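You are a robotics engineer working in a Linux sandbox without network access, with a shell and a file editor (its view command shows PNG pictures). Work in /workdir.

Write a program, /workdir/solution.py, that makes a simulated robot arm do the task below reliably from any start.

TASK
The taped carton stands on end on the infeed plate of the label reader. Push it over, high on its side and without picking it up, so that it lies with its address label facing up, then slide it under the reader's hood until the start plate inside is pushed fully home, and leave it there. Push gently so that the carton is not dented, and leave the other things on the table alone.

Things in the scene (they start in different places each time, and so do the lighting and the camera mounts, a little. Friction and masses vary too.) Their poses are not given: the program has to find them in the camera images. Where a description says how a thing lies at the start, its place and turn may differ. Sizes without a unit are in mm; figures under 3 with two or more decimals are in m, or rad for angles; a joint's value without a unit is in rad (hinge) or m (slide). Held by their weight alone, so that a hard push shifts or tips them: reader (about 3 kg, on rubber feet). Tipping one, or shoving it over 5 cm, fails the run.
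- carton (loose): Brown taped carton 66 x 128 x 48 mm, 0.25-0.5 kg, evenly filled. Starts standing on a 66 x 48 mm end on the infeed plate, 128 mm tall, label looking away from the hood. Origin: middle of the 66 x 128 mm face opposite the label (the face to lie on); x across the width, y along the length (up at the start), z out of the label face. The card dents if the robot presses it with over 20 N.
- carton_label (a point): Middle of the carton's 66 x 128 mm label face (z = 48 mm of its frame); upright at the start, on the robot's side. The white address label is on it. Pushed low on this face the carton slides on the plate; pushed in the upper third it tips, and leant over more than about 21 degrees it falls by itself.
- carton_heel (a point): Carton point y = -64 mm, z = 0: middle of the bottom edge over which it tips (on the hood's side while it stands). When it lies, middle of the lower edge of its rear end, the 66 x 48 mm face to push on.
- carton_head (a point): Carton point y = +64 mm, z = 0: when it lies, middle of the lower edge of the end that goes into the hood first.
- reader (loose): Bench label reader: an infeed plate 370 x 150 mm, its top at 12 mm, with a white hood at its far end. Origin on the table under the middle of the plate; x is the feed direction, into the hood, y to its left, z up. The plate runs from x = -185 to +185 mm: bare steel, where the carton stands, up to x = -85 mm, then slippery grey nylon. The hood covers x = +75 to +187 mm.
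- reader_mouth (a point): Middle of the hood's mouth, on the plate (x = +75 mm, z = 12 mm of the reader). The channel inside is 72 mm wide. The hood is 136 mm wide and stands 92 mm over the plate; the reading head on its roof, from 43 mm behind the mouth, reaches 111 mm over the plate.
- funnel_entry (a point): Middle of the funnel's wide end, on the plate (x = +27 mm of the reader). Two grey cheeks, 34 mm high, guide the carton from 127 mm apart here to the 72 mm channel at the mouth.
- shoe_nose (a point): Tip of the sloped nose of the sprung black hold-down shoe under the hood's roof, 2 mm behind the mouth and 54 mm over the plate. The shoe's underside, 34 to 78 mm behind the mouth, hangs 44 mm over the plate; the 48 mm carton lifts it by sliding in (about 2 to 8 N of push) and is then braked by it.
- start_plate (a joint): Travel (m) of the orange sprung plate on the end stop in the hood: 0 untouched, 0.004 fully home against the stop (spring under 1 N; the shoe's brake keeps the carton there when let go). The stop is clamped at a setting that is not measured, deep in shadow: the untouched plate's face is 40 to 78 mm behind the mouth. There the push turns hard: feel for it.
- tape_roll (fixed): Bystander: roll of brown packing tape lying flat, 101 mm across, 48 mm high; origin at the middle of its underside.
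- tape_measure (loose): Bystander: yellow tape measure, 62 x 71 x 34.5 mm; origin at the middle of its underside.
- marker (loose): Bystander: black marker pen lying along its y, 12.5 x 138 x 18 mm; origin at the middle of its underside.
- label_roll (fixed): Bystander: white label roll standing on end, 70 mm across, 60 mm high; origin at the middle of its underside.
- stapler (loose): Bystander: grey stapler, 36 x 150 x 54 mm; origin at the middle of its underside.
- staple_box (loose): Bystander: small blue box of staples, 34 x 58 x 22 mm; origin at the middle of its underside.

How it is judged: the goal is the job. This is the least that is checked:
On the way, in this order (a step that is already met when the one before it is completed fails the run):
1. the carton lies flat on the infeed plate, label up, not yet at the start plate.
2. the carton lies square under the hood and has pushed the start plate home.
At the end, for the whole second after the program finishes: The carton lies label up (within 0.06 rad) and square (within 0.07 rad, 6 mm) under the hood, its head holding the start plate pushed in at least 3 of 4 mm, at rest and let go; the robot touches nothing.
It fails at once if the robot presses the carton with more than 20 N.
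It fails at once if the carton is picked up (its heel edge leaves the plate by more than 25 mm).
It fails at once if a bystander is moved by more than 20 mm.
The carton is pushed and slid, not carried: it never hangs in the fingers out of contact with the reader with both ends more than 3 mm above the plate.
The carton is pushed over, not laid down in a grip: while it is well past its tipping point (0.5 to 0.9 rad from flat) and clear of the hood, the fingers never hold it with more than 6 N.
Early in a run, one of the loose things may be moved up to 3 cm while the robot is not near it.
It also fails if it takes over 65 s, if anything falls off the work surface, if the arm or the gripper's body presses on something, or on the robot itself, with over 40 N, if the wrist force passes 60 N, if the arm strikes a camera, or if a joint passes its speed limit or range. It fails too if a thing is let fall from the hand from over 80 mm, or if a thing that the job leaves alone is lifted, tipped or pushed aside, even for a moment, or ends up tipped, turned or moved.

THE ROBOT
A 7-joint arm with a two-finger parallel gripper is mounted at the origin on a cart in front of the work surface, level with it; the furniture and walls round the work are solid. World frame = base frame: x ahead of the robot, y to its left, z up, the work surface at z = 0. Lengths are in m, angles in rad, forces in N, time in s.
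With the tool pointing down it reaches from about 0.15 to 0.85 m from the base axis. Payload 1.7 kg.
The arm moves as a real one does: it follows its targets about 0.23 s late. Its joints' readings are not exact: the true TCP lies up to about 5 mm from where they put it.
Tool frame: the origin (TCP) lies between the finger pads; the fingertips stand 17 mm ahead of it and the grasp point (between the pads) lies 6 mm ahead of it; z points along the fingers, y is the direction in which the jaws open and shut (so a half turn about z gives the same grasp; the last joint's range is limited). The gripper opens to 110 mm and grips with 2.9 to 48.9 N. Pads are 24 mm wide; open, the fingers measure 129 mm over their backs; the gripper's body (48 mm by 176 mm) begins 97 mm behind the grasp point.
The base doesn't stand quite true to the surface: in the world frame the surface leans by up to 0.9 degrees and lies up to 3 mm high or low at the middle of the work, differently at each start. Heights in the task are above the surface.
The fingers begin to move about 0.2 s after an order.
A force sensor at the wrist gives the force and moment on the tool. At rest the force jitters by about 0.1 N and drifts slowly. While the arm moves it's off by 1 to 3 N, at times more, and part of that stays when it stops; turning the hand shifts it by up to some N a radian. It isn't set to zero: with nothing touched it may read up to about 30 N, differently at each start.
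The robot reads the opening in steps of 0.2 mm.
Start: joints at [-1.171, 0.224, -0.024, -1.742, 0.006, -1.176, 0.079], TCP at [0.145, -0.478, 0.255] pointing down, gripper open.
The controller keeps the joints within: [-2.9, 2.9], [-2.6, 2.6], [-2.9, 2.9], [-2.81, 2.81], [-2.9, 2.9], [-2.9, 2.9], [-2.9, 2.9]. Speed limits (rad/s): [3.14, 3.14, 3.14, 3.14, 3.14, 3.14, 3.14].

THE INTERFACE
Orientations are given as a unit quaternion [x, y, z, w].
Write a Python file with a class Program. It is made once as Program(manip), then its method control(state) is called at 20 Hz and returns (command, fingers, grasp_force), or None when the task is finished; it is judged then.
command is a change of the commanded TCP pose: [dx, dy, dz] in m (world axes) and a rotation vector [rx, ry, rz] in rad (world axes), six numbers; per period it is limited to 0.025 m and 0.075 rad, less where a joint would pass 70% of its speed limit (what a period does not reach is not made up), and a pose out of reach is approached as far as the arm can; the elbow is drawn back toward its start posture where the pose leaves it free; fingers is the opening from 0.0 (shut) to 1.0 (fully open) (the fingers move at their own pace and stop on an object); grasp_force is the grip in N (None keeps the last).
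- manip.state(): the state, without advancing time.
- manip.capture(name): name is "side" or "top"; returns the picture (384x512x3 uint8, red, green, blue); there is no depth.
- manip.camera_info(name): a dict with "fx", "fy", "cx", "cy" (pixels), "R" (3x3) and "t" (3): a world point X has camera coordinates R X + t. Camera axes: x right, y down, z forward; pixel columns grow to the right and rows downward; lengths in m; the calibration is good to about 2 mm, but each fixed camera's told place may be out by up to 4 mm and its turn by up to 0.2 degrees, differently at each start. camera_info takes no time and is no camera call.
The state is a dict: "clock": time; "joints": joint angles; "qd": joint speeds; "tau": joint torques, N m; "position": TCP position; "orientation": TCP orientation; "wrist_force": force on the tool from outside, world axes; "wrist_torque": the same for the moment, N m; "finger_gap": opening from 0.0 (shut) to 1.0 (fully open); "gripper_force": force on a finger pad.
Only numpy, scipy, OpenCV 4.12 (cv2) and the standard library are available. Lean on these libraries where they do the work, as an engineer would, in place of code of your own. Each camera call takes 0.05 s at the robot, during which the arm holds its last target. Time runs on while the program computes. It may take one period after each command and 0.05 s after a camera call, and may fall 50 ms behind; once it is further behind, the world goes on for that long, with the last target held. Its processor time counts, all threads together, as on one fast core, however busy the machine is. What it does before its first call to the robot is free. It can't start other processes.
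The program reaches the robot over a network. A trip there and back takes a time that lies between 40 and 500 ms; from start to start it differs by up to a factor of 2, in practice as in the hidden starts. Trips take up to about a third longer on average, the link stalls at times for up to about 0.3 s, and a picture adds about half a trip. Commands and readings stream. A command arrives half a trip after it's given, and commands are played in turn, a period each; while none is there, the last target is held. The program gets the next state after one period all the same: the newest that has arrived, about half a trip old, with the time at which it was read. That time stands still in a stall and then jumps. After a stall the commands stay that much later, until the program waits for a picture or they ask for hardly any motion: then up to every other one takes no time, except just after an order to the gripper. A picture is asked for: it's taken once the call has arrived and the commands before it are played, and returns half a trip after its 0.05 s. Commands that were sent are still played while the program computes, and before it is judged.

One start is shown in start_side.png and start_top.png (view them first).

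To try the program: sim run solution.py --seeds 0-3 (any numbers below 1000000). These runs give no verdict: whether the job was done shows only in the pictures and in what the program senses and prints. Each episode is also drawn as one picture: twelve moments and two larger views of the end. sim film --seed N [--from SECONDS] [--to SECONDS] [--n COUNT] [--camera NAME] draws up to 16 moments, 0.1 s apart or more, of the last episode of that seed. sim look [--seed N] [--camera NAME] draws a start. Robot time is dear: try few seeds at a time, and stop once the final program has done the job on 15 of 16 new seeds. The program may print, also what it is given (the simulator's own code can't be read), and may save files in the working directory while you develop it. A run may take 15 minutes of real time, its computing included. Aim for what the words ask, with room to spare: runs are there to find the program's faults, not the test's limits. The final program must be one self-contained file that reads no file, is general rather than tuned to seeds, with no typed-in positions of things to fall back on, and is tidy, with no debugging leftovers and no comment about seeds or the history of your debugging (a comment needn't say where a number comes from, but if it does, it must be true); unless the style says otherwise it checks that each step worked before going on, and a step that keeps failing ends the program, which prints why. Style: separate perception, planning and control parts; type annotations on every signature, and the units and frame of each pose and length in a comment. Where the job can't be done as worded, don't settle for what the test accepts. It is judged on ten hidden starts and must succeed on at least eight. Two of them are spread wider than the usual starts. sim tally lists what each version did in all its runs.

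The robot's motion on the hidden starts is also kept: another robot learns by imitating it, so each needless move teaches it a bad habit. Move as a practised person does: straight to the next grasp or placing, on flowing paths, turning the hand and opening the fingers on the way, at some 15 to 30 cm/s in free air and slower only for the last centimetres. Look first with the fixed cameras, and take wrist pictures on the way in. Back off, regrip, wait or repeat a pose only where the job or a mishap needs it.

View /workdir/start_side.png

View /workdir/start_top.png

```bash
cd /workdir; ls -la; sim --help; sim run --help; sim look --help; sim film --help; nproc; python3 -c "import cv2,scipy,numpy;print(cv2.__version__,scipy.__version__,numpy.__version__)"
```

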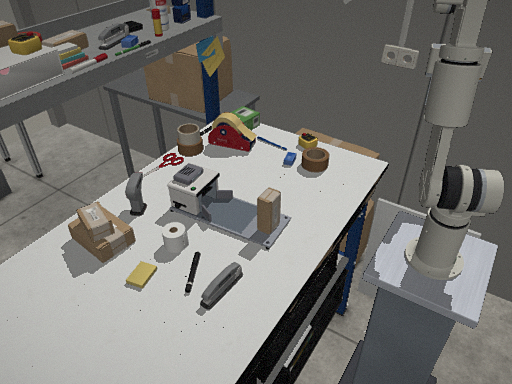

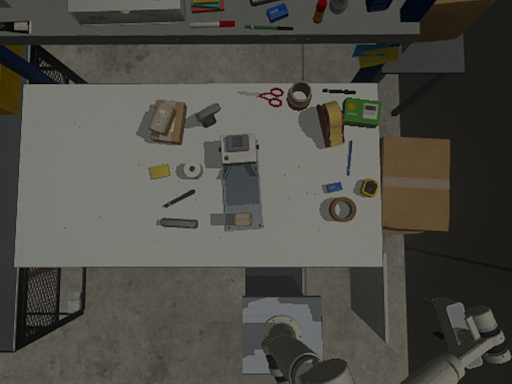

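```text
total 612
drwxr-xr-x  3 agent agent   4096 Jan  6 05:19 .
drwxr-xr-x 23 root  root    4096 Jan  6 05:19 ..
drwxr-xr-x  2 agent agent   4096 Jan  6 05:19 pics
-rw-r--r--  1 agent agent 355233 Jan  1  1970 start_side.png
-rw-r--r--  1 agent agent 256727 Jan  1  1970 start_top.png
usage: sim [-h] {run,look,film,tally} ...

positional arguments:
  {run,look,film,tally}

options:
  -h, --help            show this help message and exit
usage: sim run [-h] [--seeds SEEDS] [--film] program

positional arguments:
  program

options:
  -h, --help     show this help message and exit
  --seeds SEEDS
  --film
usage: sim look [-h] [--seed SEED] [--camera CAMERA]

options:
  -h, --help       show this help message and exit
  --seed SEED
  --camera CAMERA
usage: sim film [-h] [--seed SEED] [--from START] [--to STOP] [--n N]
                [--camera CAMERA]

options:
  -h, --help       show this help message and exit
  --seed SEED
  --from START
  --to STOP
  --n N
  --camera CAMERA
4
4.12.0 1.16.1 2.3.5
```

```bash
cd /workdir; mkdir -p data; cat > grab.py <<'E'
import numpy as np, cv2, pickle, time, os
class Program:
    def __init__(s, m):
        s.m=m; s.n=0
    def control(s, st):
        d={'st':st}
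        for c in ('side','top'):
            d[c]=s.m.capture(c); d[c+'_info']=s.m.camera_info(c)
            print(s.m.state()['clock'])
        d['top2']=s.m.capture('top')
        k=len(os.listdir('/workdir/data'))
        pickle.dump(d,open('/workdir/data/g%02d_%d.pkl'%(k,os.getpid()),'wb'))
        print(k,st,d['side_info'],d['top_info'])
        return None
E
sim run grab.py --seeds 0-1; ls data pics; sim look --seed 2 --camera top; ls pics
```

```text
seed 0: ran (1.82 s)
  peaks (forces smoothed over 0.04 s; joint_speed as a share of its limit): {'wrist_N': 0.02, 'joint_speed': 0.0}
  printed:
    0.1333
    0.2667
    0 {'clock': 0.0, 'joints': array([-1.17132699,  0.22425441, -0.02379443, -1.74297358,  0.00580689,
           -1.17584448,  0.07925703]), 'qd': array([-0.00177141, -0.0006392 , -0.00127536,  0.00059424,  0.00075593,
            0.0018745 ,  0.00045275]), 'tau': array([ -0.12023283, -18.46264092,  -0.75681971,  10.43990946,
            -0.48912469,   0.0324604 ,   0.04074728]), 'position': array([ 0.14519861, -0.47811711,  0.25491176]), 'orientation': array([ 8.03280994e-01, -5.95599819e-01, -5.81444979e-04, -4.02306430e-04]), 'wrist_force': array([  3.33574008,   6.29939977, -10.54435655]), 'wrist_torque': array([ 0.2089619 , -0.01678911,  0.05303269]), 'gripper_force': 0.0, 'finger_gap': 1.0004531448250862} {'fx': 418.7142201328444, 'fy': 418.7142201328444, 'cx': 255.33769697516493, 'cy': 189.35466995214148, 'R': array([[-0.84526251, -0.53407627, -0.01714106],
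           [-0.3113319 ,  0.51829739, -0.79651758],
           [ 0.43428531, -0.6679299 , -0.60437234]]), 't': array([0.50651346, 0.21359564, 1.21642906])} {'fx': 347.43185214087936, 'fy': 347.43185214087936, 'cx': 256.79936690573055, 'cy': 189.97950394590447, 'R': array([[ 0.00410622, -0.99996973, -0.00660961],
           [-0.99791366, -0.00367172, -0.0644581 ],
           [ 0.06443188,  0.0068605 , -0.99789853]]), 't': array([0.11153695, 0.56929145, 1.38627413])}
seed 1: ran (1.92 s)
  peaks (forces smoothed over 0.04 s; joint_speed as a share of its limit): {'wrist_N': 0.02, 'joint_speed': 0.0}
  printed:
    0.15
    0.35
    1 {'clock': 0.0, 'joints': array([-1.17130268,  0.22362579, -0.02385534, -1.74300961,  0.005811  ,
           -1.17574514,  0.07918454]), 'qd': array([-0.00157696, -0.00010744,  0.00232366,  0.00155825,  0.00132939,
            0.00072138,  0.00090079]), 'tau': array([  0.17353408, -21.16253914,  -0.57519176,  10.47277226,
            -0.42280764,   0.04239727,   0.04006617]), 'position': array([ 0.14518613, -0.4781305 ,  0.2552115 ]), 'orientation': array([ 8.03291758e-01, -5.95585611e-01, -2.86379254e-04, -2.21508822e-04]), 'wrist_force': array([ 0.90717179, -6.08517957, -2.72115742]), 'wrist_torque': array([ 0.01957656, -0.01751995,  0.01880453]), 'gripper_force': 0.0, 'finger_gap': 1.0004531448250862} {'fx': 418.7142201328444, 'fy': 418.7142201328444, 'cx': 255.33769697516493, 'cy': 189.35466995214148, 'R': array([[-0.85450426, -0.51942375,  0.00463013],
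           [-0.32470065,  0.52716523, -0.78528104],
           [ 0.40545278, -0.6725294 , -0.61912216]]), 't': array([0.50366348, 0.21134556, 1.24256709])} {'fx': 347.43185214087936, 'fy': 347.43185214087936, 'cx': 256.79936690573055, 'cy': 189.97950394590447, 'R': array([[-0.01928319, -0.99978054,  0.0081869 ],
           [-0.99943514,  0.01904982, -0.02768579],
           [ 0.02752376, -0.00871614, -0.99958315]]), 't': array([0.10367729, 0.53468879, 1.40239608])}
2 run
data:
g00_863.pkl
g01_865.pkl

pics:
picture: /workdir/pics/look_1.png
look_1.png
```

```bash
cd /workdir; sed -i '/print(/d' grab.py; sim run grab.py --seeds 2-13 | grep -c ran; ls data; cat > crops.py <<'E'
import pickle,glob,cv2,numpy as np
fs=sorted(glob.glob('data/g*.pkl'))
for c in ('top','side'):
    ims=[]
    for f in fs:
        d=pickle.load(open(f,'rb')); i=d[c+'_info']
        p=i['R']@np.array([.48,.14,.03])+i['t']; u=int(i['fx']*p[0]/p[2]+i['cx']); v=int(i['fy']*p[1]/p[2]+i['cy'])
        ims.append(cv2.resize(d[c][v-80:v+80,u-95:u+95,::-1],None,fx=2,fy=2,interpolation=cv2.INTER_CUBIC))
    while len(ims)%4: ims.append(ims[0]*0)
    cv2.imwrite(f'pics/all_{c}.png',np.vstack([np.hstack(ims[k:k+4]) for k in range(0,len(ims),4)]))
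d=pickle.load(open(fs[0],'rb'))
print(np.abs(d['top'].astype(int)-d['top2']).mean())
a=cv2.imread('start_top.png')[120:245,195:290];b=cv2.imread('start_side.png')[150:260,155:305]
cv2.imwrite('pics/zt.png',cv2.resize(a,None,fx=8,fy=8,interpolation=cv2.INTER_NEAREST));cv2.imwrite('pics/zs.png',cv2.resize(b,None,fx=8,fy=8,interpolation=cv2.INTER_NEAREST))
E
python3 crops.py
```

View /workdir/pics/all_top.png

View /workdir/pics/all_side.png

View /workdir/pics/zt.png

View /workdir/pics/zs.png

```text
12
g00_863.pkl
g01_865.pkl
g02_916.pkl
g03_915.pkl
g04_918.pkl
g05_922.pkl
g06_948.pkl
g07_951.pkl
g08_957.pkl
g09_954.pkl
g10_980.pkl
g11_983.pkl
g12_986.pkl
g13_994.pkl
0.9608595106336806
```

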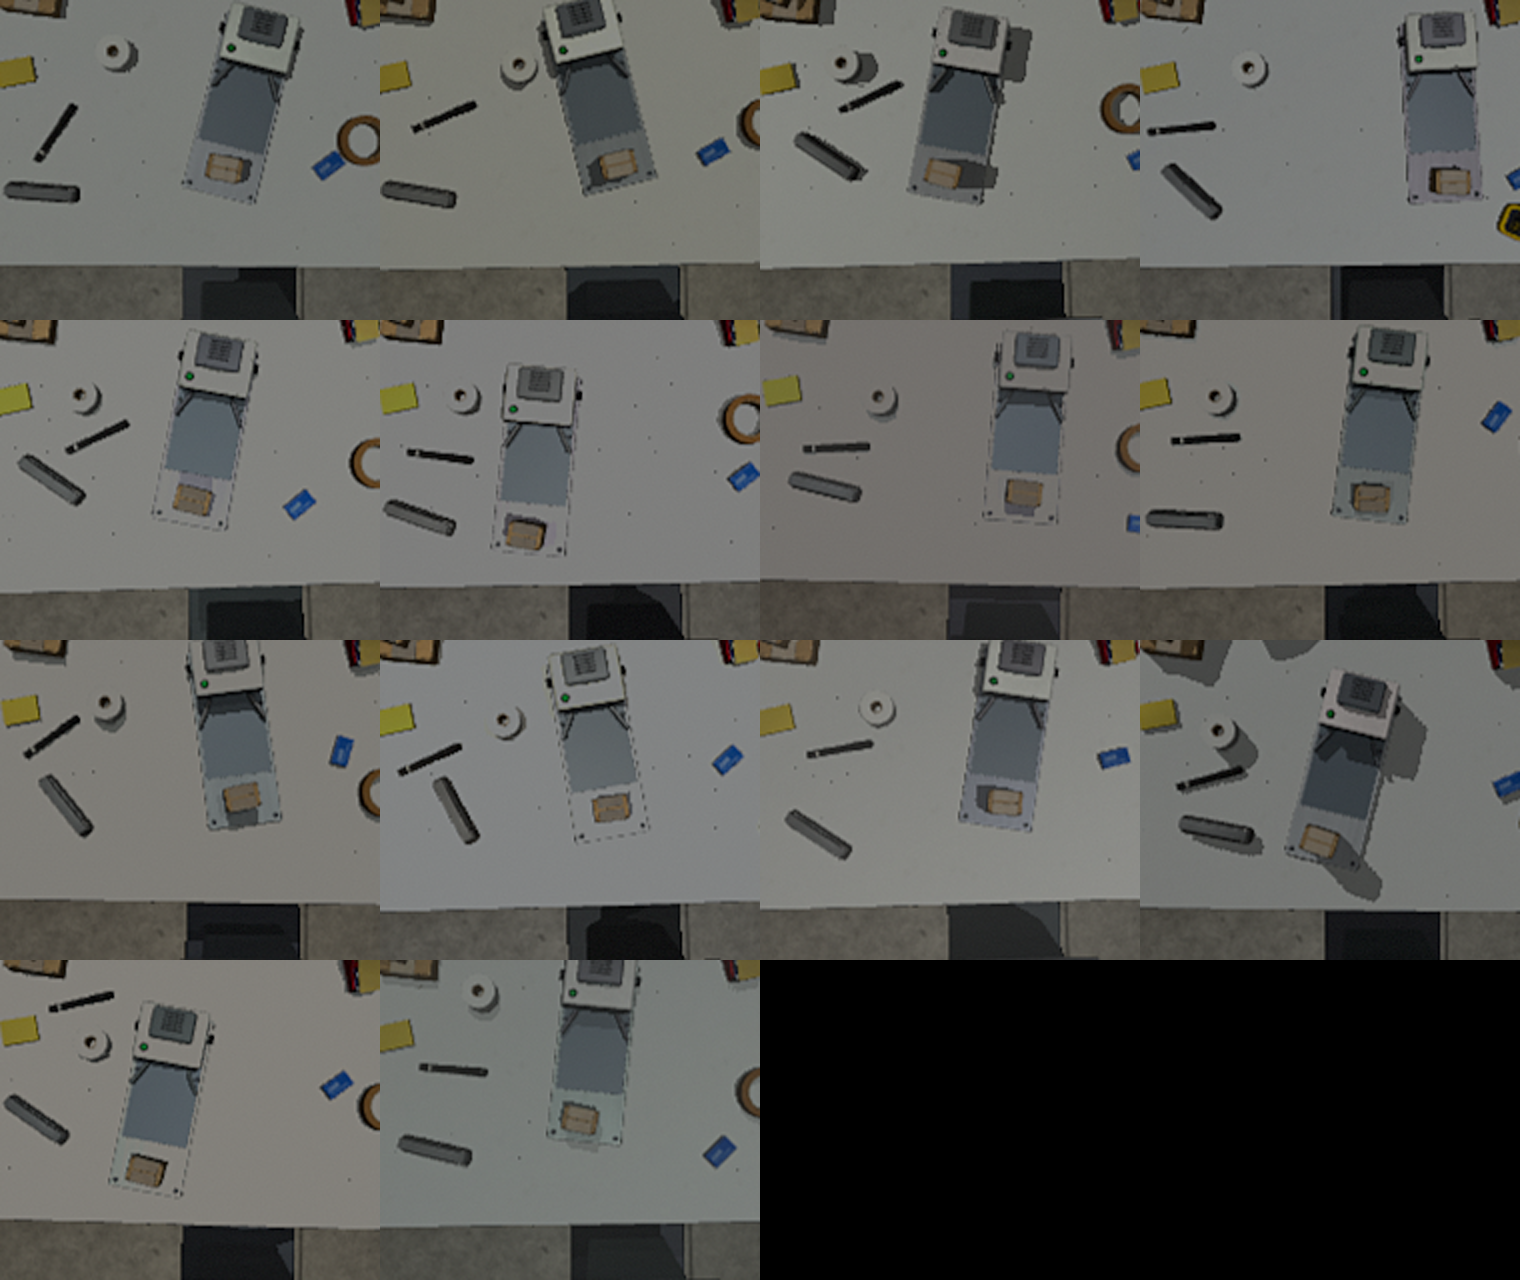

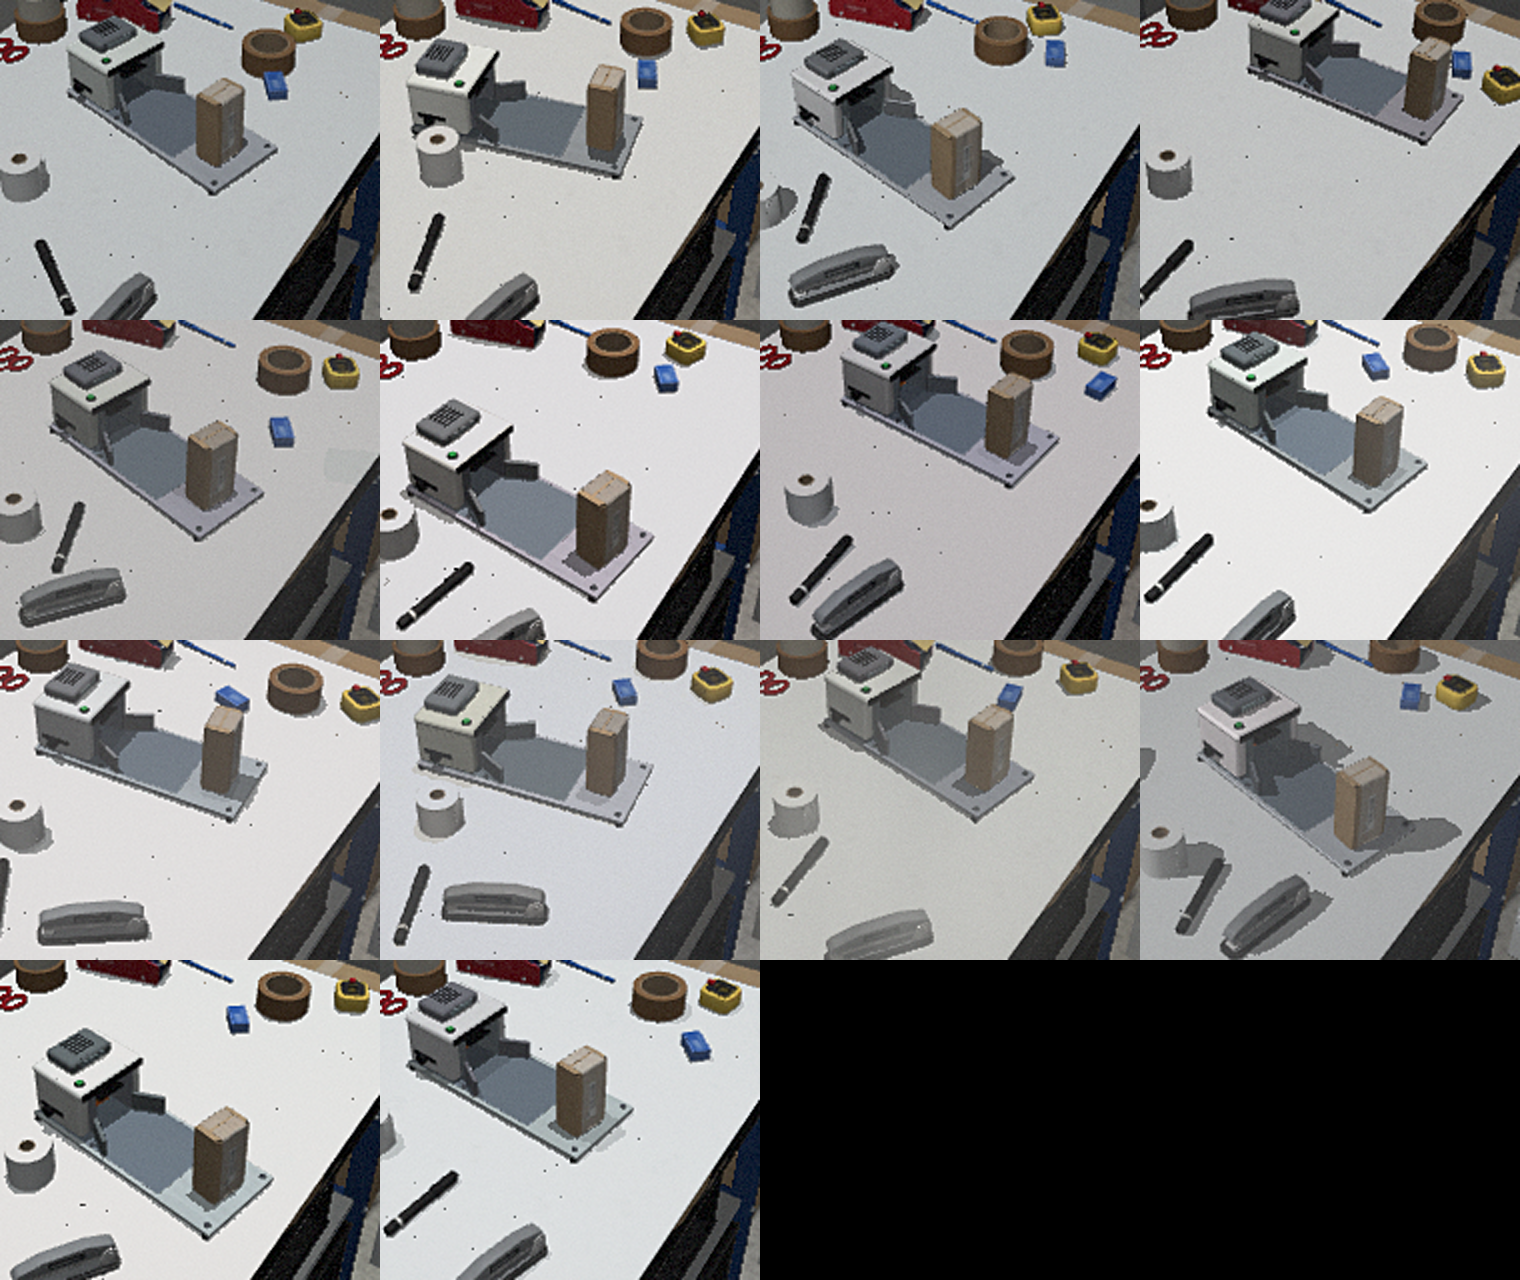

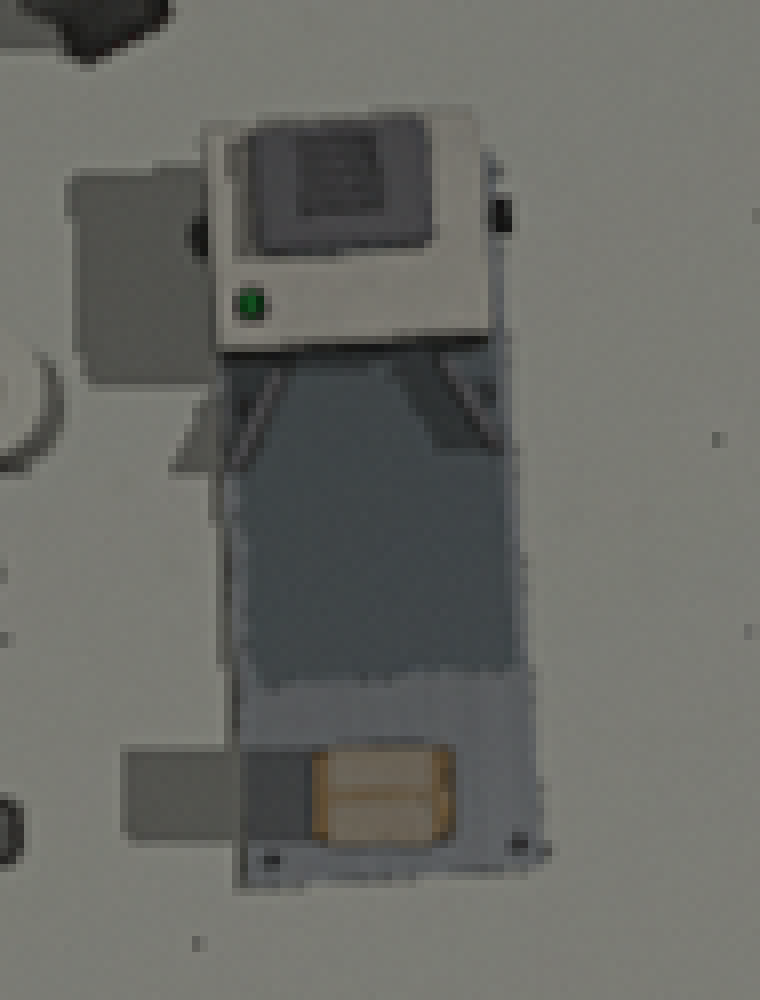

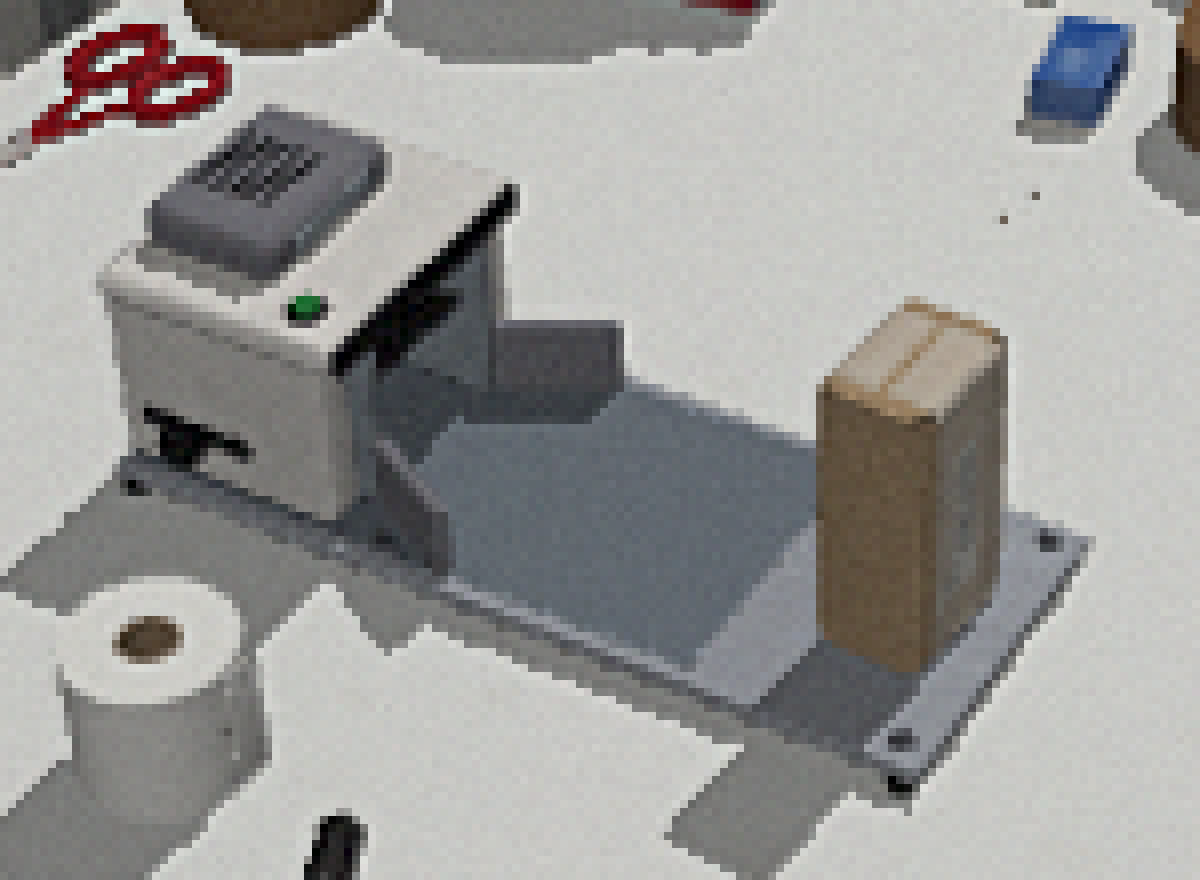

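```bash
cd /workdir; cat > geo.py <<'E'
import pickle,glob,cv2,numpy as np
from scipy import ndimage as ndi, optimize as opt
fs=sorted(glob.glob('data/g*.pkl'))
def proj(i,P):
    p=P@i['R'].T+i['t']; return np.stack([i['fx']*p[...,0]/p[...,2]+i['cx'],i['fy']*p[...,1]/p[...,2]+i['cy']],-1)
def back(i,uv,z):
    C=-i['R'].T@i['t']; d=i['R'].T@np.array([(uv[0]-i['cx'])/i['fx'],(uv[1]-i['cy'])/i['fy'],1]); return C+d*(z-C[2])/d[2]
def tf(p,P):
    c,s=np.cos(p[2]),np.sin(p[2]); return P@np.array([[c,s,0],[-s,c,0],[0,0,1]])+[p[0],p[1],0]
def smp(im,uv): return ndi.map_coordinates(im,[uv[...,1],uv[...,0]],order=1,mode='nearest')
# edges: a,b, direction to the brighter side
E=[((-.085,-.06,.012),(-.085,.06,.012),(-1,0,0)),((-.08,.07,.012),(.02,.07,.012),(0,1,0)),((-.08,-.07,.012),(.02,-.07,.012),(0,-1,0)),
((.075,-.06,.104),(.075,.06,.104),(1,0,0)),((.118,-.035,.115),(.118,.035,.115),(-1,0,0)),((.125,.043,.115),(.175,.043,.115),(0,1,0)),((.125,-.043,.115),(.175,-.043,.115),(0,-1,0))]
P=np.vstack([np.linspace(a,b,14) for a,b,n in E]);N=np.vstack([np.tile(n,(14,1)) for a,b,n in E])
acc={}
for f in fs:
    d=pickle.load(open(f,'rb')); i=d['top_info']; im=d['top'].astype(np.float32)
    g=im[...,1]-np.maximum(im[...,0],im[...,2]); g[:120]=0; g[:,320:]=0; g[:,:150]=0
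    v,u=np.unravel_index(g.argmax(),g.shape); led=back(i,(u,v),.106)
    L=cv2.GaussianBlur(np.log(im.mean(2)+5),(0,0),.8)
    def sc(p): return -np.tanh(4*(smp(L,proj(i,tf(p,P+.003*N)))-smp(L,proj(i,tf(p,P-.003*N))))).mean()
    c=[]
    for a in np.arange(-.6,.6,.02):
        o=led-tf((0,0,a),np.array([.093,.05,0])); c.append((o[0],o[1],a))
    p=np.array(min(c,key=sc)); r=opt.minimize(sc,p,method='Nelder-Mead',options=dict(initial_simplex=p+np.vstack([np.zeros(3),np.diag([.004,.004,.02])]),xatol=1e-4)); p=r.x
    print(f,p.round(4),round(r.fun,2),g.max())
    X,Y=np.meshgrid(np.arange(-.21,.21,.0005/1.5),np.arange(.1,-.1,-.0005/1.5))
    for z in (.012,.104):
        uv=proj(i,tf(p,np.stack([X,Y,X*0+z],-1))).astype(np.float32)
        acc[z]=acc.get(z,0)+cv2.remap(im,uv[...,0],uv[...,1],cv2.INTER_CUBIC)/len(fs)
out=[]
for z,a in acc.items():
    a=np.clip(a[...,::-1]*1.7,0,255).astype(np.uint8).copy()
    for x in range(-200,201,20):
        cv2.line(a,((x+210)*3,0),((x+210)*3,25),(0,0,255)); cv2.putText(a,str(x),((x+210)*3-10,40),0,.4,(0,0,255))
    for y in range(-80,81,20):
        cv2.line(a,(0,(100-y)*3),(25,(100-y)*3),(0,0,255)); cv2.putText(a,str(y),(28,(100-y)*3+4),0,.4,(0,0,255))
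    out.append(a)
cv2.imwrite('pics/avg.png',np.vstack(out))
E
python3 geo.py
```

View /workdir/pics/avg.png

```text
data/g00_863.pkl [ 0.5939  0.041  -0.2596] -0.79 60.0
data/g01_865.pkl [0.6071 0.0825 0.2296] -0.78 63.0
data/g02_916.pkl [ 0.5875  0.1256 -0.2434] -0.74 61.0
data/g03_915.pkl [ 0.5792 -0.0851  0.0553] -0.65 70.0
data/g04_918.pkl [ 0.574   0.1093 -0.2124] -0.68 73.0
data/g05_922.pkl [ 0.5191  0.2102 -0.0991] -0.63 80.0
data/g06_948.pkl [ 0.5857 -0.0122 -0.0579] -0.6 55.0
data/g07_951.pkl [ 0.5818  0.0375 -0.1272] -0.71 66.0
data/g08_957.pkl [0.6157 0.0557 0.1508] -0.64 77.0
data/g09_954.pkl [0.5891 0.0841 0.1392] -0.66 81.0
data/g10_980.pkl [ 0.61    0.0229 -0.1952] -0.72 57.0
data/g11_983.pkl [ 0.5386  0.1202 -0.2511] -0.8 60.0
data/g12_986.pkl [ 0.5183  0.2022 -0.163 ] -0.73 70.0
data/g13_994.pkl [ 0.623   0.0926 -0.1183] -0.73 53.0
```

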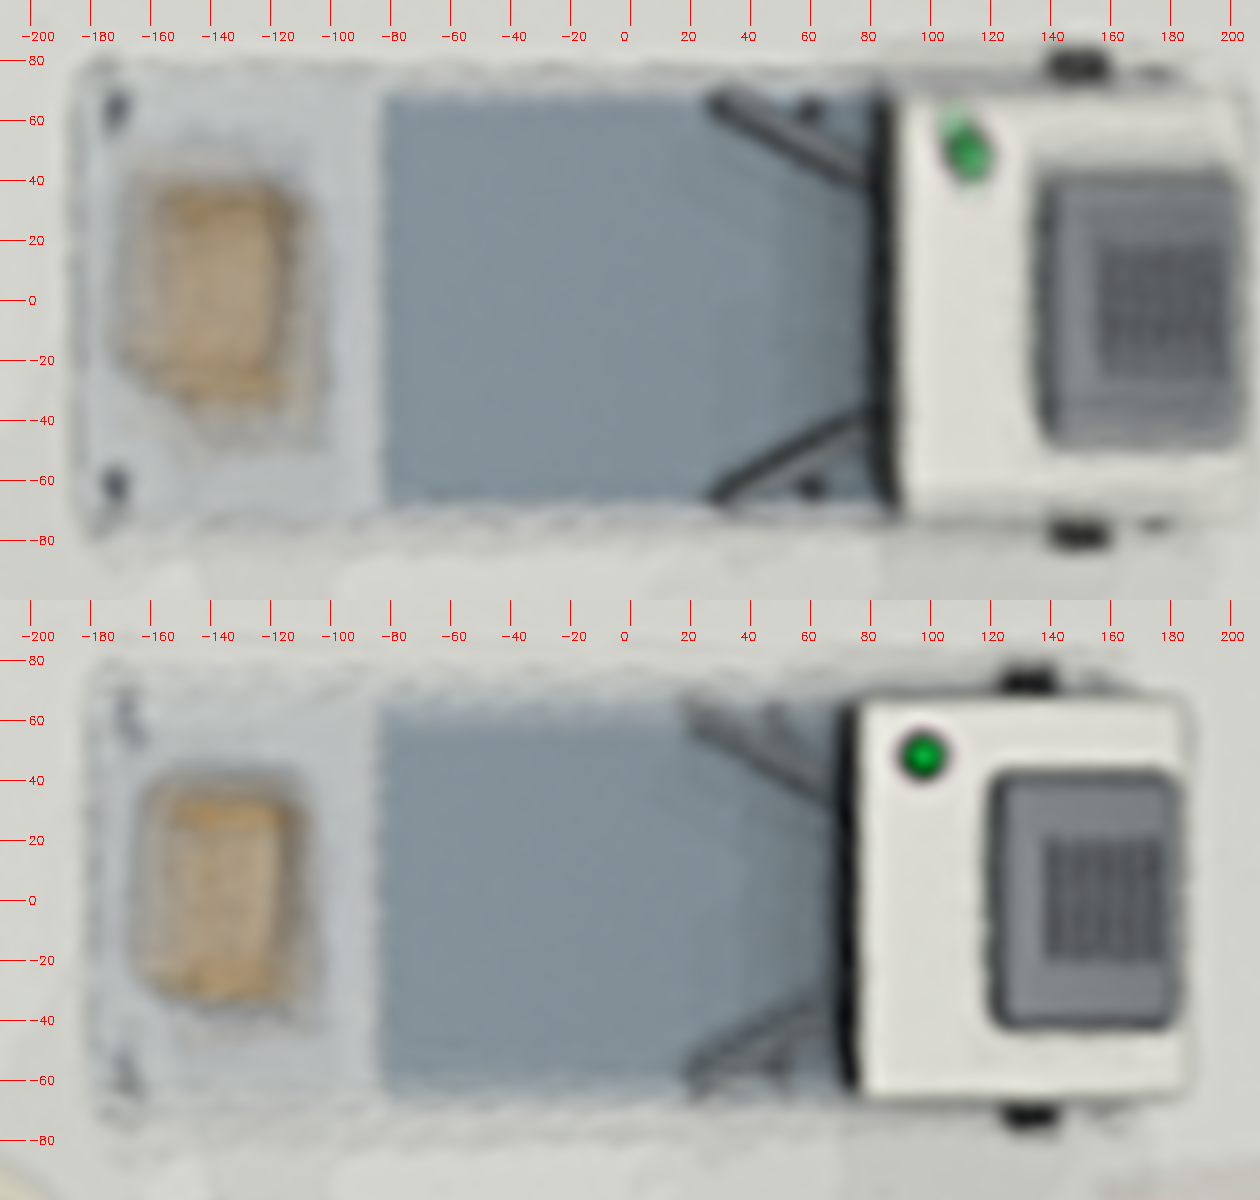

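```bash
cd /workdir; cat > p_head.py <<'E'
"""Push the carton over and slide it under the label reader's hood.

Units are m, rad, N and s throughout. Frames:
  world   the robot's base: x ahead, y left, z up, work surface at z = 0.
  reader  on the table under the middle of the plate: x into the hood, y left, z up.
  carton  on the plate under the middle of the heel edge (the edge it tips over):
          x the way it falls and slides, y left, z up.
  tool    at the TCP: z along the fingers, y along the jaws' travel.
A "planar pose" is an array (x [m], y [m], yaw [rad]) of one frame in another.
"""
from __future__ import annotations

import itertools
from collections import deque
from dataclasses import dataclass
from typing import Any, Callable, Generator, Optional, Sequence

import cv2
import numpy as np
from scipy import ndimage, optimize
from scipy.interpolate import BPoly
from scipy.spatial.transform import Rotation, Slerp

cv2.setNumThreads(1)

Array = np.ndarray

# Carton [m].
CARTON_LENGTH = 0.128
CARTON_WIDTH = 0.066
CARTON_DEPTH = 0.048
# Reader [m, reader frame].
PLATE_Z = 0.012
FUNNEL_X = 0.027
MOUTH_X = 0.075
HOME_X = (MOUTH_X + 0.044, MOUTH_X + 0.082)  # range of the carton's head with the start plate home


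class StepFailed(Exception):
    """A step did not work and cannot be put right."""


def place(pose: Array, points: Array) -> Array:
    """Carry points (..., 3) [m] from a frame into its parent, given its planar pose(s) (..., 3)."""
    cos, sin = np.cos(pose[..., 2]), np.sin(pose[..., 2])
    x = pose[..., 0] + cos * points[..., 0] - sin * points[..., 1]
    y = pose[..., 1] + sin * points[..., 0] + cos * points[..., 1]
    return np.stack([x, y, np.broadcast_to(points[..., 2], x.shape)], axis=-1)


def compose(outer: Array, inner: Array) -> Array:
    """Planar pose of frame C in A, from those of B in A (outer) and C in B (inner)."""
    return place(outer, inner) + [0.0, 0.0, outer[2]]


E
cat > p_perc.py <<'E'
# ---------------------------------------------------------------- perception

LAMP = np.array([0.096, 0.048, 0.106])  # green lamp on the hood [m, reader frame]
# Edges of the reader: two ends [m, reader frame] and the direction to the brighter side.
READER_EDGES = (
    ((-0.085, -0.062, PLATE_Z), (-0.085, 0.062, PLATE_Z), (-1, 0, 0)),  # nylon against steel
    ((-0.080, 0.067, PLATE_Z), (0.015, 0.067, PLATE_Z), (0, 1, 0)),
    ((-0.080, -0.067, PLATE_Z), (0.015, -0.067, PLATE_Z), (0, -1, 0)),
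    ((0.076, -0.060, 0.104), (0.076, 0.060, 0.104), (1, 0, 0)),  # black lip against white roof
    ((0.118, -0.035, 0.105), (0.118, 0.035, 0.105), (-1, 0, 0)),  # reading head against roof
    ((0.125, 0.044, 0.105), (0.172, 0.044, 0.105), (0, 1, 0)),
    ((0.125, -0.043, 0.119), (0.172, -0.043, 0.119), (0, -1, 0)),
)
# The carton's lowest and highest corner [m, carton frame].
STANDING = np.array([[-CARTON_DEPTH, -CARTON_WIDTH / 2, PLATE_Z],
                     [0.0, CARTON_WIDTH / 2, PLATE_Z + CARTON_LENGTH]])
LYING = np.array([[0.0, -CARTON_WIDTH / 2, PLATE_Z],
                  [CARTON_LENGTH, CARTON_WIDTH / 2, PLATE_Z + CARTON_DEPTH]])
MIN_READER_MATCH = 0.35
MIN_CARTON_MATCH = 0.35


class Picture:
    """One camera picture with its calibration."""

    def __init__(self, rgb: Array, info: dict[str, Any]) -> None:
        self.rgb = rgb.astype(np.float32)
        self.rotation = np.asarray(info["R"])  # world axes to camera axes
        self.shift = np.asarray(info["t"])  # world origin [m, camera frame]
        self.focal = np.array([info["fx"], info["fy"]])  # [px]
        self.centre = np.array([info["cx"], info["cy"]])  # [px]
        self.eye = -self.rotation.T @ self.shift  # [m, world]

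    def project(self, points: Array) -> Array:
        """Pixels (column, row) of points (..., 3) [m, world]."""
        seen = points @ self.rotation.T + self.shift
        return self.focal * seen[..., :2] / seen[..., 2:] + self.centre

    def point_at_height(self, pixel: Array, z: float) -> Array:
        """The point [m, world] at height z [m, world] that is seen at a pixel."""
        ray = self.rotation.T @ np.append((pixel - self.centre) / self.focal, 1.0)
        return self.eye + ray * (z - self.eye[2]) / ray[2]

    def brownness(self, reader: Array) -> Array:
        """Map from 0 (grey) to 1 (card), white-balanced on the table round the reader
        (planar pose, world)."""
        around = place(reader, grid(np.linspace(-0.2, 0.2, 15), np.linspace(-0.25, 0.25, 15), [0.0]))
        pixels = self.project(around)
        white = np.array([np.median(sample(self.rgb[..., k], pixels)) for k in range(3)], np.float32)
        red, _, blue = cv2.split(cv2.GaussianBlur(self.rgb / white, (0, 0), 0.6))
        return np.clip(((red - blue) / (red + blue + 0.1) - 0.02) / 0.14, 0.0, 1.0)


@dataclass
class Scene:
    """What one look found."""

    reader: Array  # planar pose, world
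    carton: Array  # planar pose, reader frame
    lying: bool


def grid(*axes: Sequence[float]) -> Array:
    """All combinations of the axes' values, one per row."""
    return np.stack(np.meshgrid(*axes), axis=-1).reshape(-1, len(axes))


def sample(image: Array, pixels: Array) -> Array:
    """Interpolate a one-channel image at pixels (..., 2)."""
    return ndimage.map_coordinates(image, [pixels[..., 1], pixels[..., 0]], order=1, mode="nearest")


def best_pose(match: Callable[[Array], Array], guesses: Array) -> tuple[Array, float]:
    """Refine the best of some planar poses (n, 3); returns the pose and its match."""
    start = guesses[np.argmax(match(guesses))]
    simplex = start + np.vstack([np.zeros(3), np.diag([0.004, 0.004, 0.04])])
    fit = optimize.minimize(lambda pose: -match(pose[None])[0], start, method="Nelder-Mead",
                            options={"initial_simplex": simplex, "xatol": 5e-4, "fatol": 1e-3,
                                     "maxfev": 90})
    return fit.x, -float(fit.fun)


def lamp_guesses(top: Picture) -> Array:
    """Planar poses (world) that put the reader's lamp on a small green spot, at every heading."""
    red, green, blue = cv2.split(top.rgb)
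    mask = green > 1.4 * np.maximum(red, blue) + 10
    _, _, stats, spots = cv2.connectedComponentsWithStats(mask.astype(np.uint8))
    turns = grid([0.0], [0.0], np.arange(-1.5, 1.5, 0.03))
    offsets = turns - place(turns, LAMP) * [1, 1, 0]
    guesses = [offsets + top.point_at_height(spot, LAMP[2]) * [1, 1, 0]
               for spot, area in zip(spots, stats[:, cv2.CC_STAT_AREA]) if 2 <= area <= 40]
    if not guesses:
        raise StepFailed("the reader's lamp is not in sight")
    return np.vstack(guesses)


def fit_reader(picture: Picture, guesses: Array) -> tuple[Array, float]:
    """The reader's planar pose (world) that best lays its edges on a picture, and the match."""
    points = np.vstack([np.linspace(a, b, 12) for a, b, _ in READER_EDGES])
    across = 0.003 * np.repeat([side for _, _, side in READER_EDGES], 12, axis=0)
    pairs = np.stack([points + across, points - across])[:, None]
    light = cv2.GaussianBlur(np.log(cv2.cvtColor(picture.rgb, cv2.COLOR_RGB2GRAY) + 5), (0, 0), 0.8)

    def match(poses: Array) -> Array:
        bright, dark = sample(light, picture.project(place(poses[:, None], pairs)))
        return np.tanh(4 * (bright - dark)).mean(axis=-1)

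    return best_pose(match, guesses)


class Outline:
    """Scores how well a box's silhouette follows the rim of the brown in one picture."""

    def __init__(self, picture: Picture, brown: Array, reader: Array, box: Array) -> None:
        """reader: planar pose (world) as this picture shows it; box: corners [m, carton frame]."""
        self.picture, self.brown, self.reader = picture, brown, reader
        points, normals = [], []
        for along, first, second in ((0, 1, 2), (1, 2, 0), (2, 0, 1)):
            for i, j in itertools.product((0, 1), repeat=2):
                for value in np.arange(box[0, along] + 0.006, box[1, along] - 0.004, 0.012):
                    point = np.empty(3)
                    point[[along, first, second]] = value, box[i, first], box[j, second]
                    points.append(point)
                    normals.append([np.eye(3)[first] * (2 * i - 1), np.eye(3)[second] * (2 * j - 1)])
        self.points = np.array(points)  # on the box's edges [m, carton frame]
        self.normals = np.array(normals)  # of the two faces that meet at each point

    def match(self, poses: Array) -> Array:
        """Match (up to 1) of each planar pose (n, 3) in the reader frame."""
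        world = compose(self.reader, poses)
        eye = place(world * [0, 0, -1], self.picture.eye - world * [1, 1, 0])  # [m, carton frame]
        rays = eye[:, None] - self.points
        facing = np.einsum("npk,pfk->npf", rays, self.normals)
        pose, point = np.nonzero(facing[..., 0] * facing[..., 1] < 0)
        # Square to the line of sight and to the edge, pointing out of the silhouette.
        out = np.einsum("mf,mfk->mk", np.abs(facing[pose, point, ::-1]), self.normals[point])
        out *= 0.004 / np.linalg.norm(out, axis=1, keepdims=True)
        pairs = np.stack([self.points[point] - out, self.points[point] + out])
        inside, outside = sample(self.brown, self.picture.project(place(world[pose], pairs)))
        return np.bincount(pose, inside - outside) / np.bincount(pose)


def fit_carton(outlines: list[Outline], heel_xs: Array) -> tuple[Array, float]:
    """The carton's planar pose (reader frame) and match, sought from heel_xs [m, reader frame]."""
    def match(poses: Array) -> Array:
        return np.mean([outline.match(poses) for outline in outlines], axis=0)

    return best_pose(match, grid(heel_xs, np.linspace(-0.048, 0.048, 13), np.linspace(-0.3, 0.3, 5)))


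def perceive(top: Picture, side: Picture) -> Scene:
    """Find the reader, and the carton on it, standing or lying."""
    in_top, top_match = fit_reader(top, lamp_guesses(top))
    nearby = np.linspace(-0.012, 0.012, 7)
    in_side, side_match = fit_reader(side, in_top + grid(nearby, nearby, [0.0]))
    print('DBG reader', in_top.round(4), (in_side-in_top).round(4), round(top_match,2), round(side_match,2))
    if min(top_match, side_match) < MIN_READER_MATCH:
        raise StepFailed("the reader is not in sight")
    # Each picture gets its own reader pose, so the cameras' errors drop out of the carton's.
    views = [(picture, picture.brownness(pose), pose) for picture, pose in ((top, in_top), (side, in_side))]
    standing = fit_carton([Outline(*view, STANDING) for view in views], np.arange(-0.160, -0.050, 0.008))
    lying = fit_carton([Outline(*view, LYING) for view in views], np.arange(-0.160, 0.040, 0.008))
    print('DBG carton', standing[0].round(4), round(standing[1],2), lying[0].round(4), round(lying[1],2))
    carton, match = max(standing, lying, key=lambda fit: fit[1])
    if match < MIN_CARTON_MATCH:
        raise StepFailed("the carton is neither standing nor lying flat on the plate")
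    return Scene((in_top + in_side) / 2, carton, lying[1] > standing[1])


E
cat p_head.py p_perc.py > perc.py; cat > tp.py <<'E'
import pickle,glob,time,sys,importlib
from perc import *
def draw(pic,reader,sc):
    im=cv2.resize(pic.rgb[...,::-1].astype(np.uint8),None,fx=3,fy=3,interpolation=cv2.INTER_CUBIC)
    px=lambda P:((pic.project(P)+.5)*3-.5).round().astype(int)
    for a,b,_ in READER_EDGES:
        q=px(place(reader,np.array([a,b]))); cv2.line(im,q[0],q[1],(0,0,255))
    o=Outline(pic,None,reader,LYING if sc.lying else STANDING)
    for q in px(place(compose(reader,sc.carton),o.points)): cv2.circle(im,q,1,(0,255,0),-1)
    u,v=px(place(reader,np.array([0,0,.05]))); im=cv2.copyMakeBorder(im,300,300,300,300,0)
    return im[v+300-190:v+300+190,u+300-220:u+300+220] 
if __name__=='__main__':
    ims=[]
    for f in sorted(glob.glob(sys.argv[1])):
        d=pickle.load(open(f,'rb')); t=time.process_time(); print(f)
        T,S=Picture(d['top'],d['top_info']),Picture(d['side'],d['side_info'])
        try: sc=perceive(T,S)
        except StepFailed as e: print(e); continue
        print(round(time.process_time()-t,3))
        r,_=fit_reader(T,sc.reader[None]); ims+=[draw(T,r,sc),draw(S,2*sc.reader-r,sc)]
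    ims=ims[:12]
    while len(ims)%4: ims.append(ims[0]*0)
    cv2.imwrite('pics/fit.png',np.vstack([np.hstack(ims[k:k+4]) for k in range(0,len(ims),4)]))
E
OMP_NUM_THREADS=1 python3 tp.py 'data/g*'
```

View /workdir/pics/fit.png

```text
data/g00_863.pkl
DBG reader [ 0.5945  0.04   -0.2553] [-0.0106  0.0078  0.0295] 0.81 0.53
DBG carton [-0.1048  0.0049  0.0491] 0.57 [-0.1514  0.0005  0.0377] 0.22
0.132
data/g01_865.pkl
DBG reader [0.6082 0.0825 0.2291] [ 0.0021 -0.0076  0.0127] 0.78 0.79
DBG carton [-0.1151 -0.0013 -0.0397] 0.55 [-0.161  -0.0023 -0.0069] 0.26
0.136
data/g02_916.pkl
DBG reader [ 0.5882  0.1237 -0.2339] [-0.0005  0.0051  0.0274] 0.76 0.74
DBG carton [-0.1097  0.0037 -0.0148] 0.6 [-0.1537  0.0057 -0.111 ] 0.32
0.13
data/g03_915.pkl
DBG reader [ 0.5803 -0.0843  0.0471] [ 0.0023 -0.0015 -0.0454] 0.68 0.64
DBG carton [-0.1167 -0.0093 -0.0276] 0.48 [-0.1532 -0.012   0.4183] 0.23
0.143
data/g04_918.pkl
DBG reader [ 0.5748  0.1093 -0.214 ] [ 0.0044 -0.0009  0.0144] 0.71 0.66
DBG carton [-0.1125 -0.0017 -0.0762] 0.51 [-0.1542  0.0032 -0.1807] 0.22
0.137
data/g05_922.pkl
DBG reader [ 0.5197  0.2131 -0.1176] [ 0.0028 -0.0032  0.0182] 0.67 0.75
DBG carton [-0.1203  0.0019  0.0276] 0.58 [-0.1656  0.0076 -0.2261] 0.26
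0.143
data/g06_948.pkl
DBG reader [ 0.5865 -0.0127 -0.058 ] [0.0029 0.0006 0.0315] 0.66 0.48
DBG carton [-0.0993 -0.0017  0.0281] 0.48 [-0.1465 -0.0003 -0.0316] 0.26
0.137
data/g07_951.pkl
DBG reader [ 0.5829  0.039  -0.1401] [-0.0007  0.0002  0.0213] 0.71 0.55
DBG carton [-0.1135  0.0026  0.0716] 0.42 [-0.1608  0.0011  0.0221] 0.21
0.132
data/g08_957.pkl
DBG reader [0.6166 0.0568 0.1412] [-0.0084  0.0114  0.0222] 0.68 0.66
DBG carton [-0.1042  0.0046  0.1133] 0.44 [-0.1501  0.0002  0.0987] 0.22
0.134
data/g09_954.pkl
DBG reader [0.5905 0.0837 0.1404] [ 0.0033 -0.0088  0.0059] 0.69 0.73
DBG carton [-0.1033 -0.003   0.0302] 0.49 [-0.1501 -0.0038 -0.0404] 0.26
0.128
data/g10_980.pkl
DBG reader [ 0.6103  0.0192 -0.1754] [-0.0031  0.0059  0.043 ] 0.73 0.45
DBG carton [-0.1057 -0.0055  0.1435] 0.37 [-0.1537 -0.0121  0.1207] 0.2
0.132
data/g11_983.pkl
DBG reader [ 0.5392  0.1187 -0.2432] [ 0.011   0.0038 -0.0016] 0.85 0.68
DBG carton [-0.118   0.0066  0.0059] 0.51 [-0.1653  0.01   -0.0967] 0.25
0.128
data/g12_986.pkl
DBG reader [ 0.5192  0.2019 -0.161 ] [ 0.0008 -0.0016  0.0068] 0.79 0.8
DBG carton [-0.1155 -0.0004  0.0288] 0.47 [-0.1632  0.0057 -0.1569] 0.23
0.142
data/g13_994.pkl
DBG reader [ 0.6239  0.0927 -0.1205] [-0.0045  0.0001  0.0075] 0.75 0.72
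DBG carton [-0.1263  0.006  -0.3153] 0.52 [-0.1606  0.0152 -0.2947] 0.22
0.137
```

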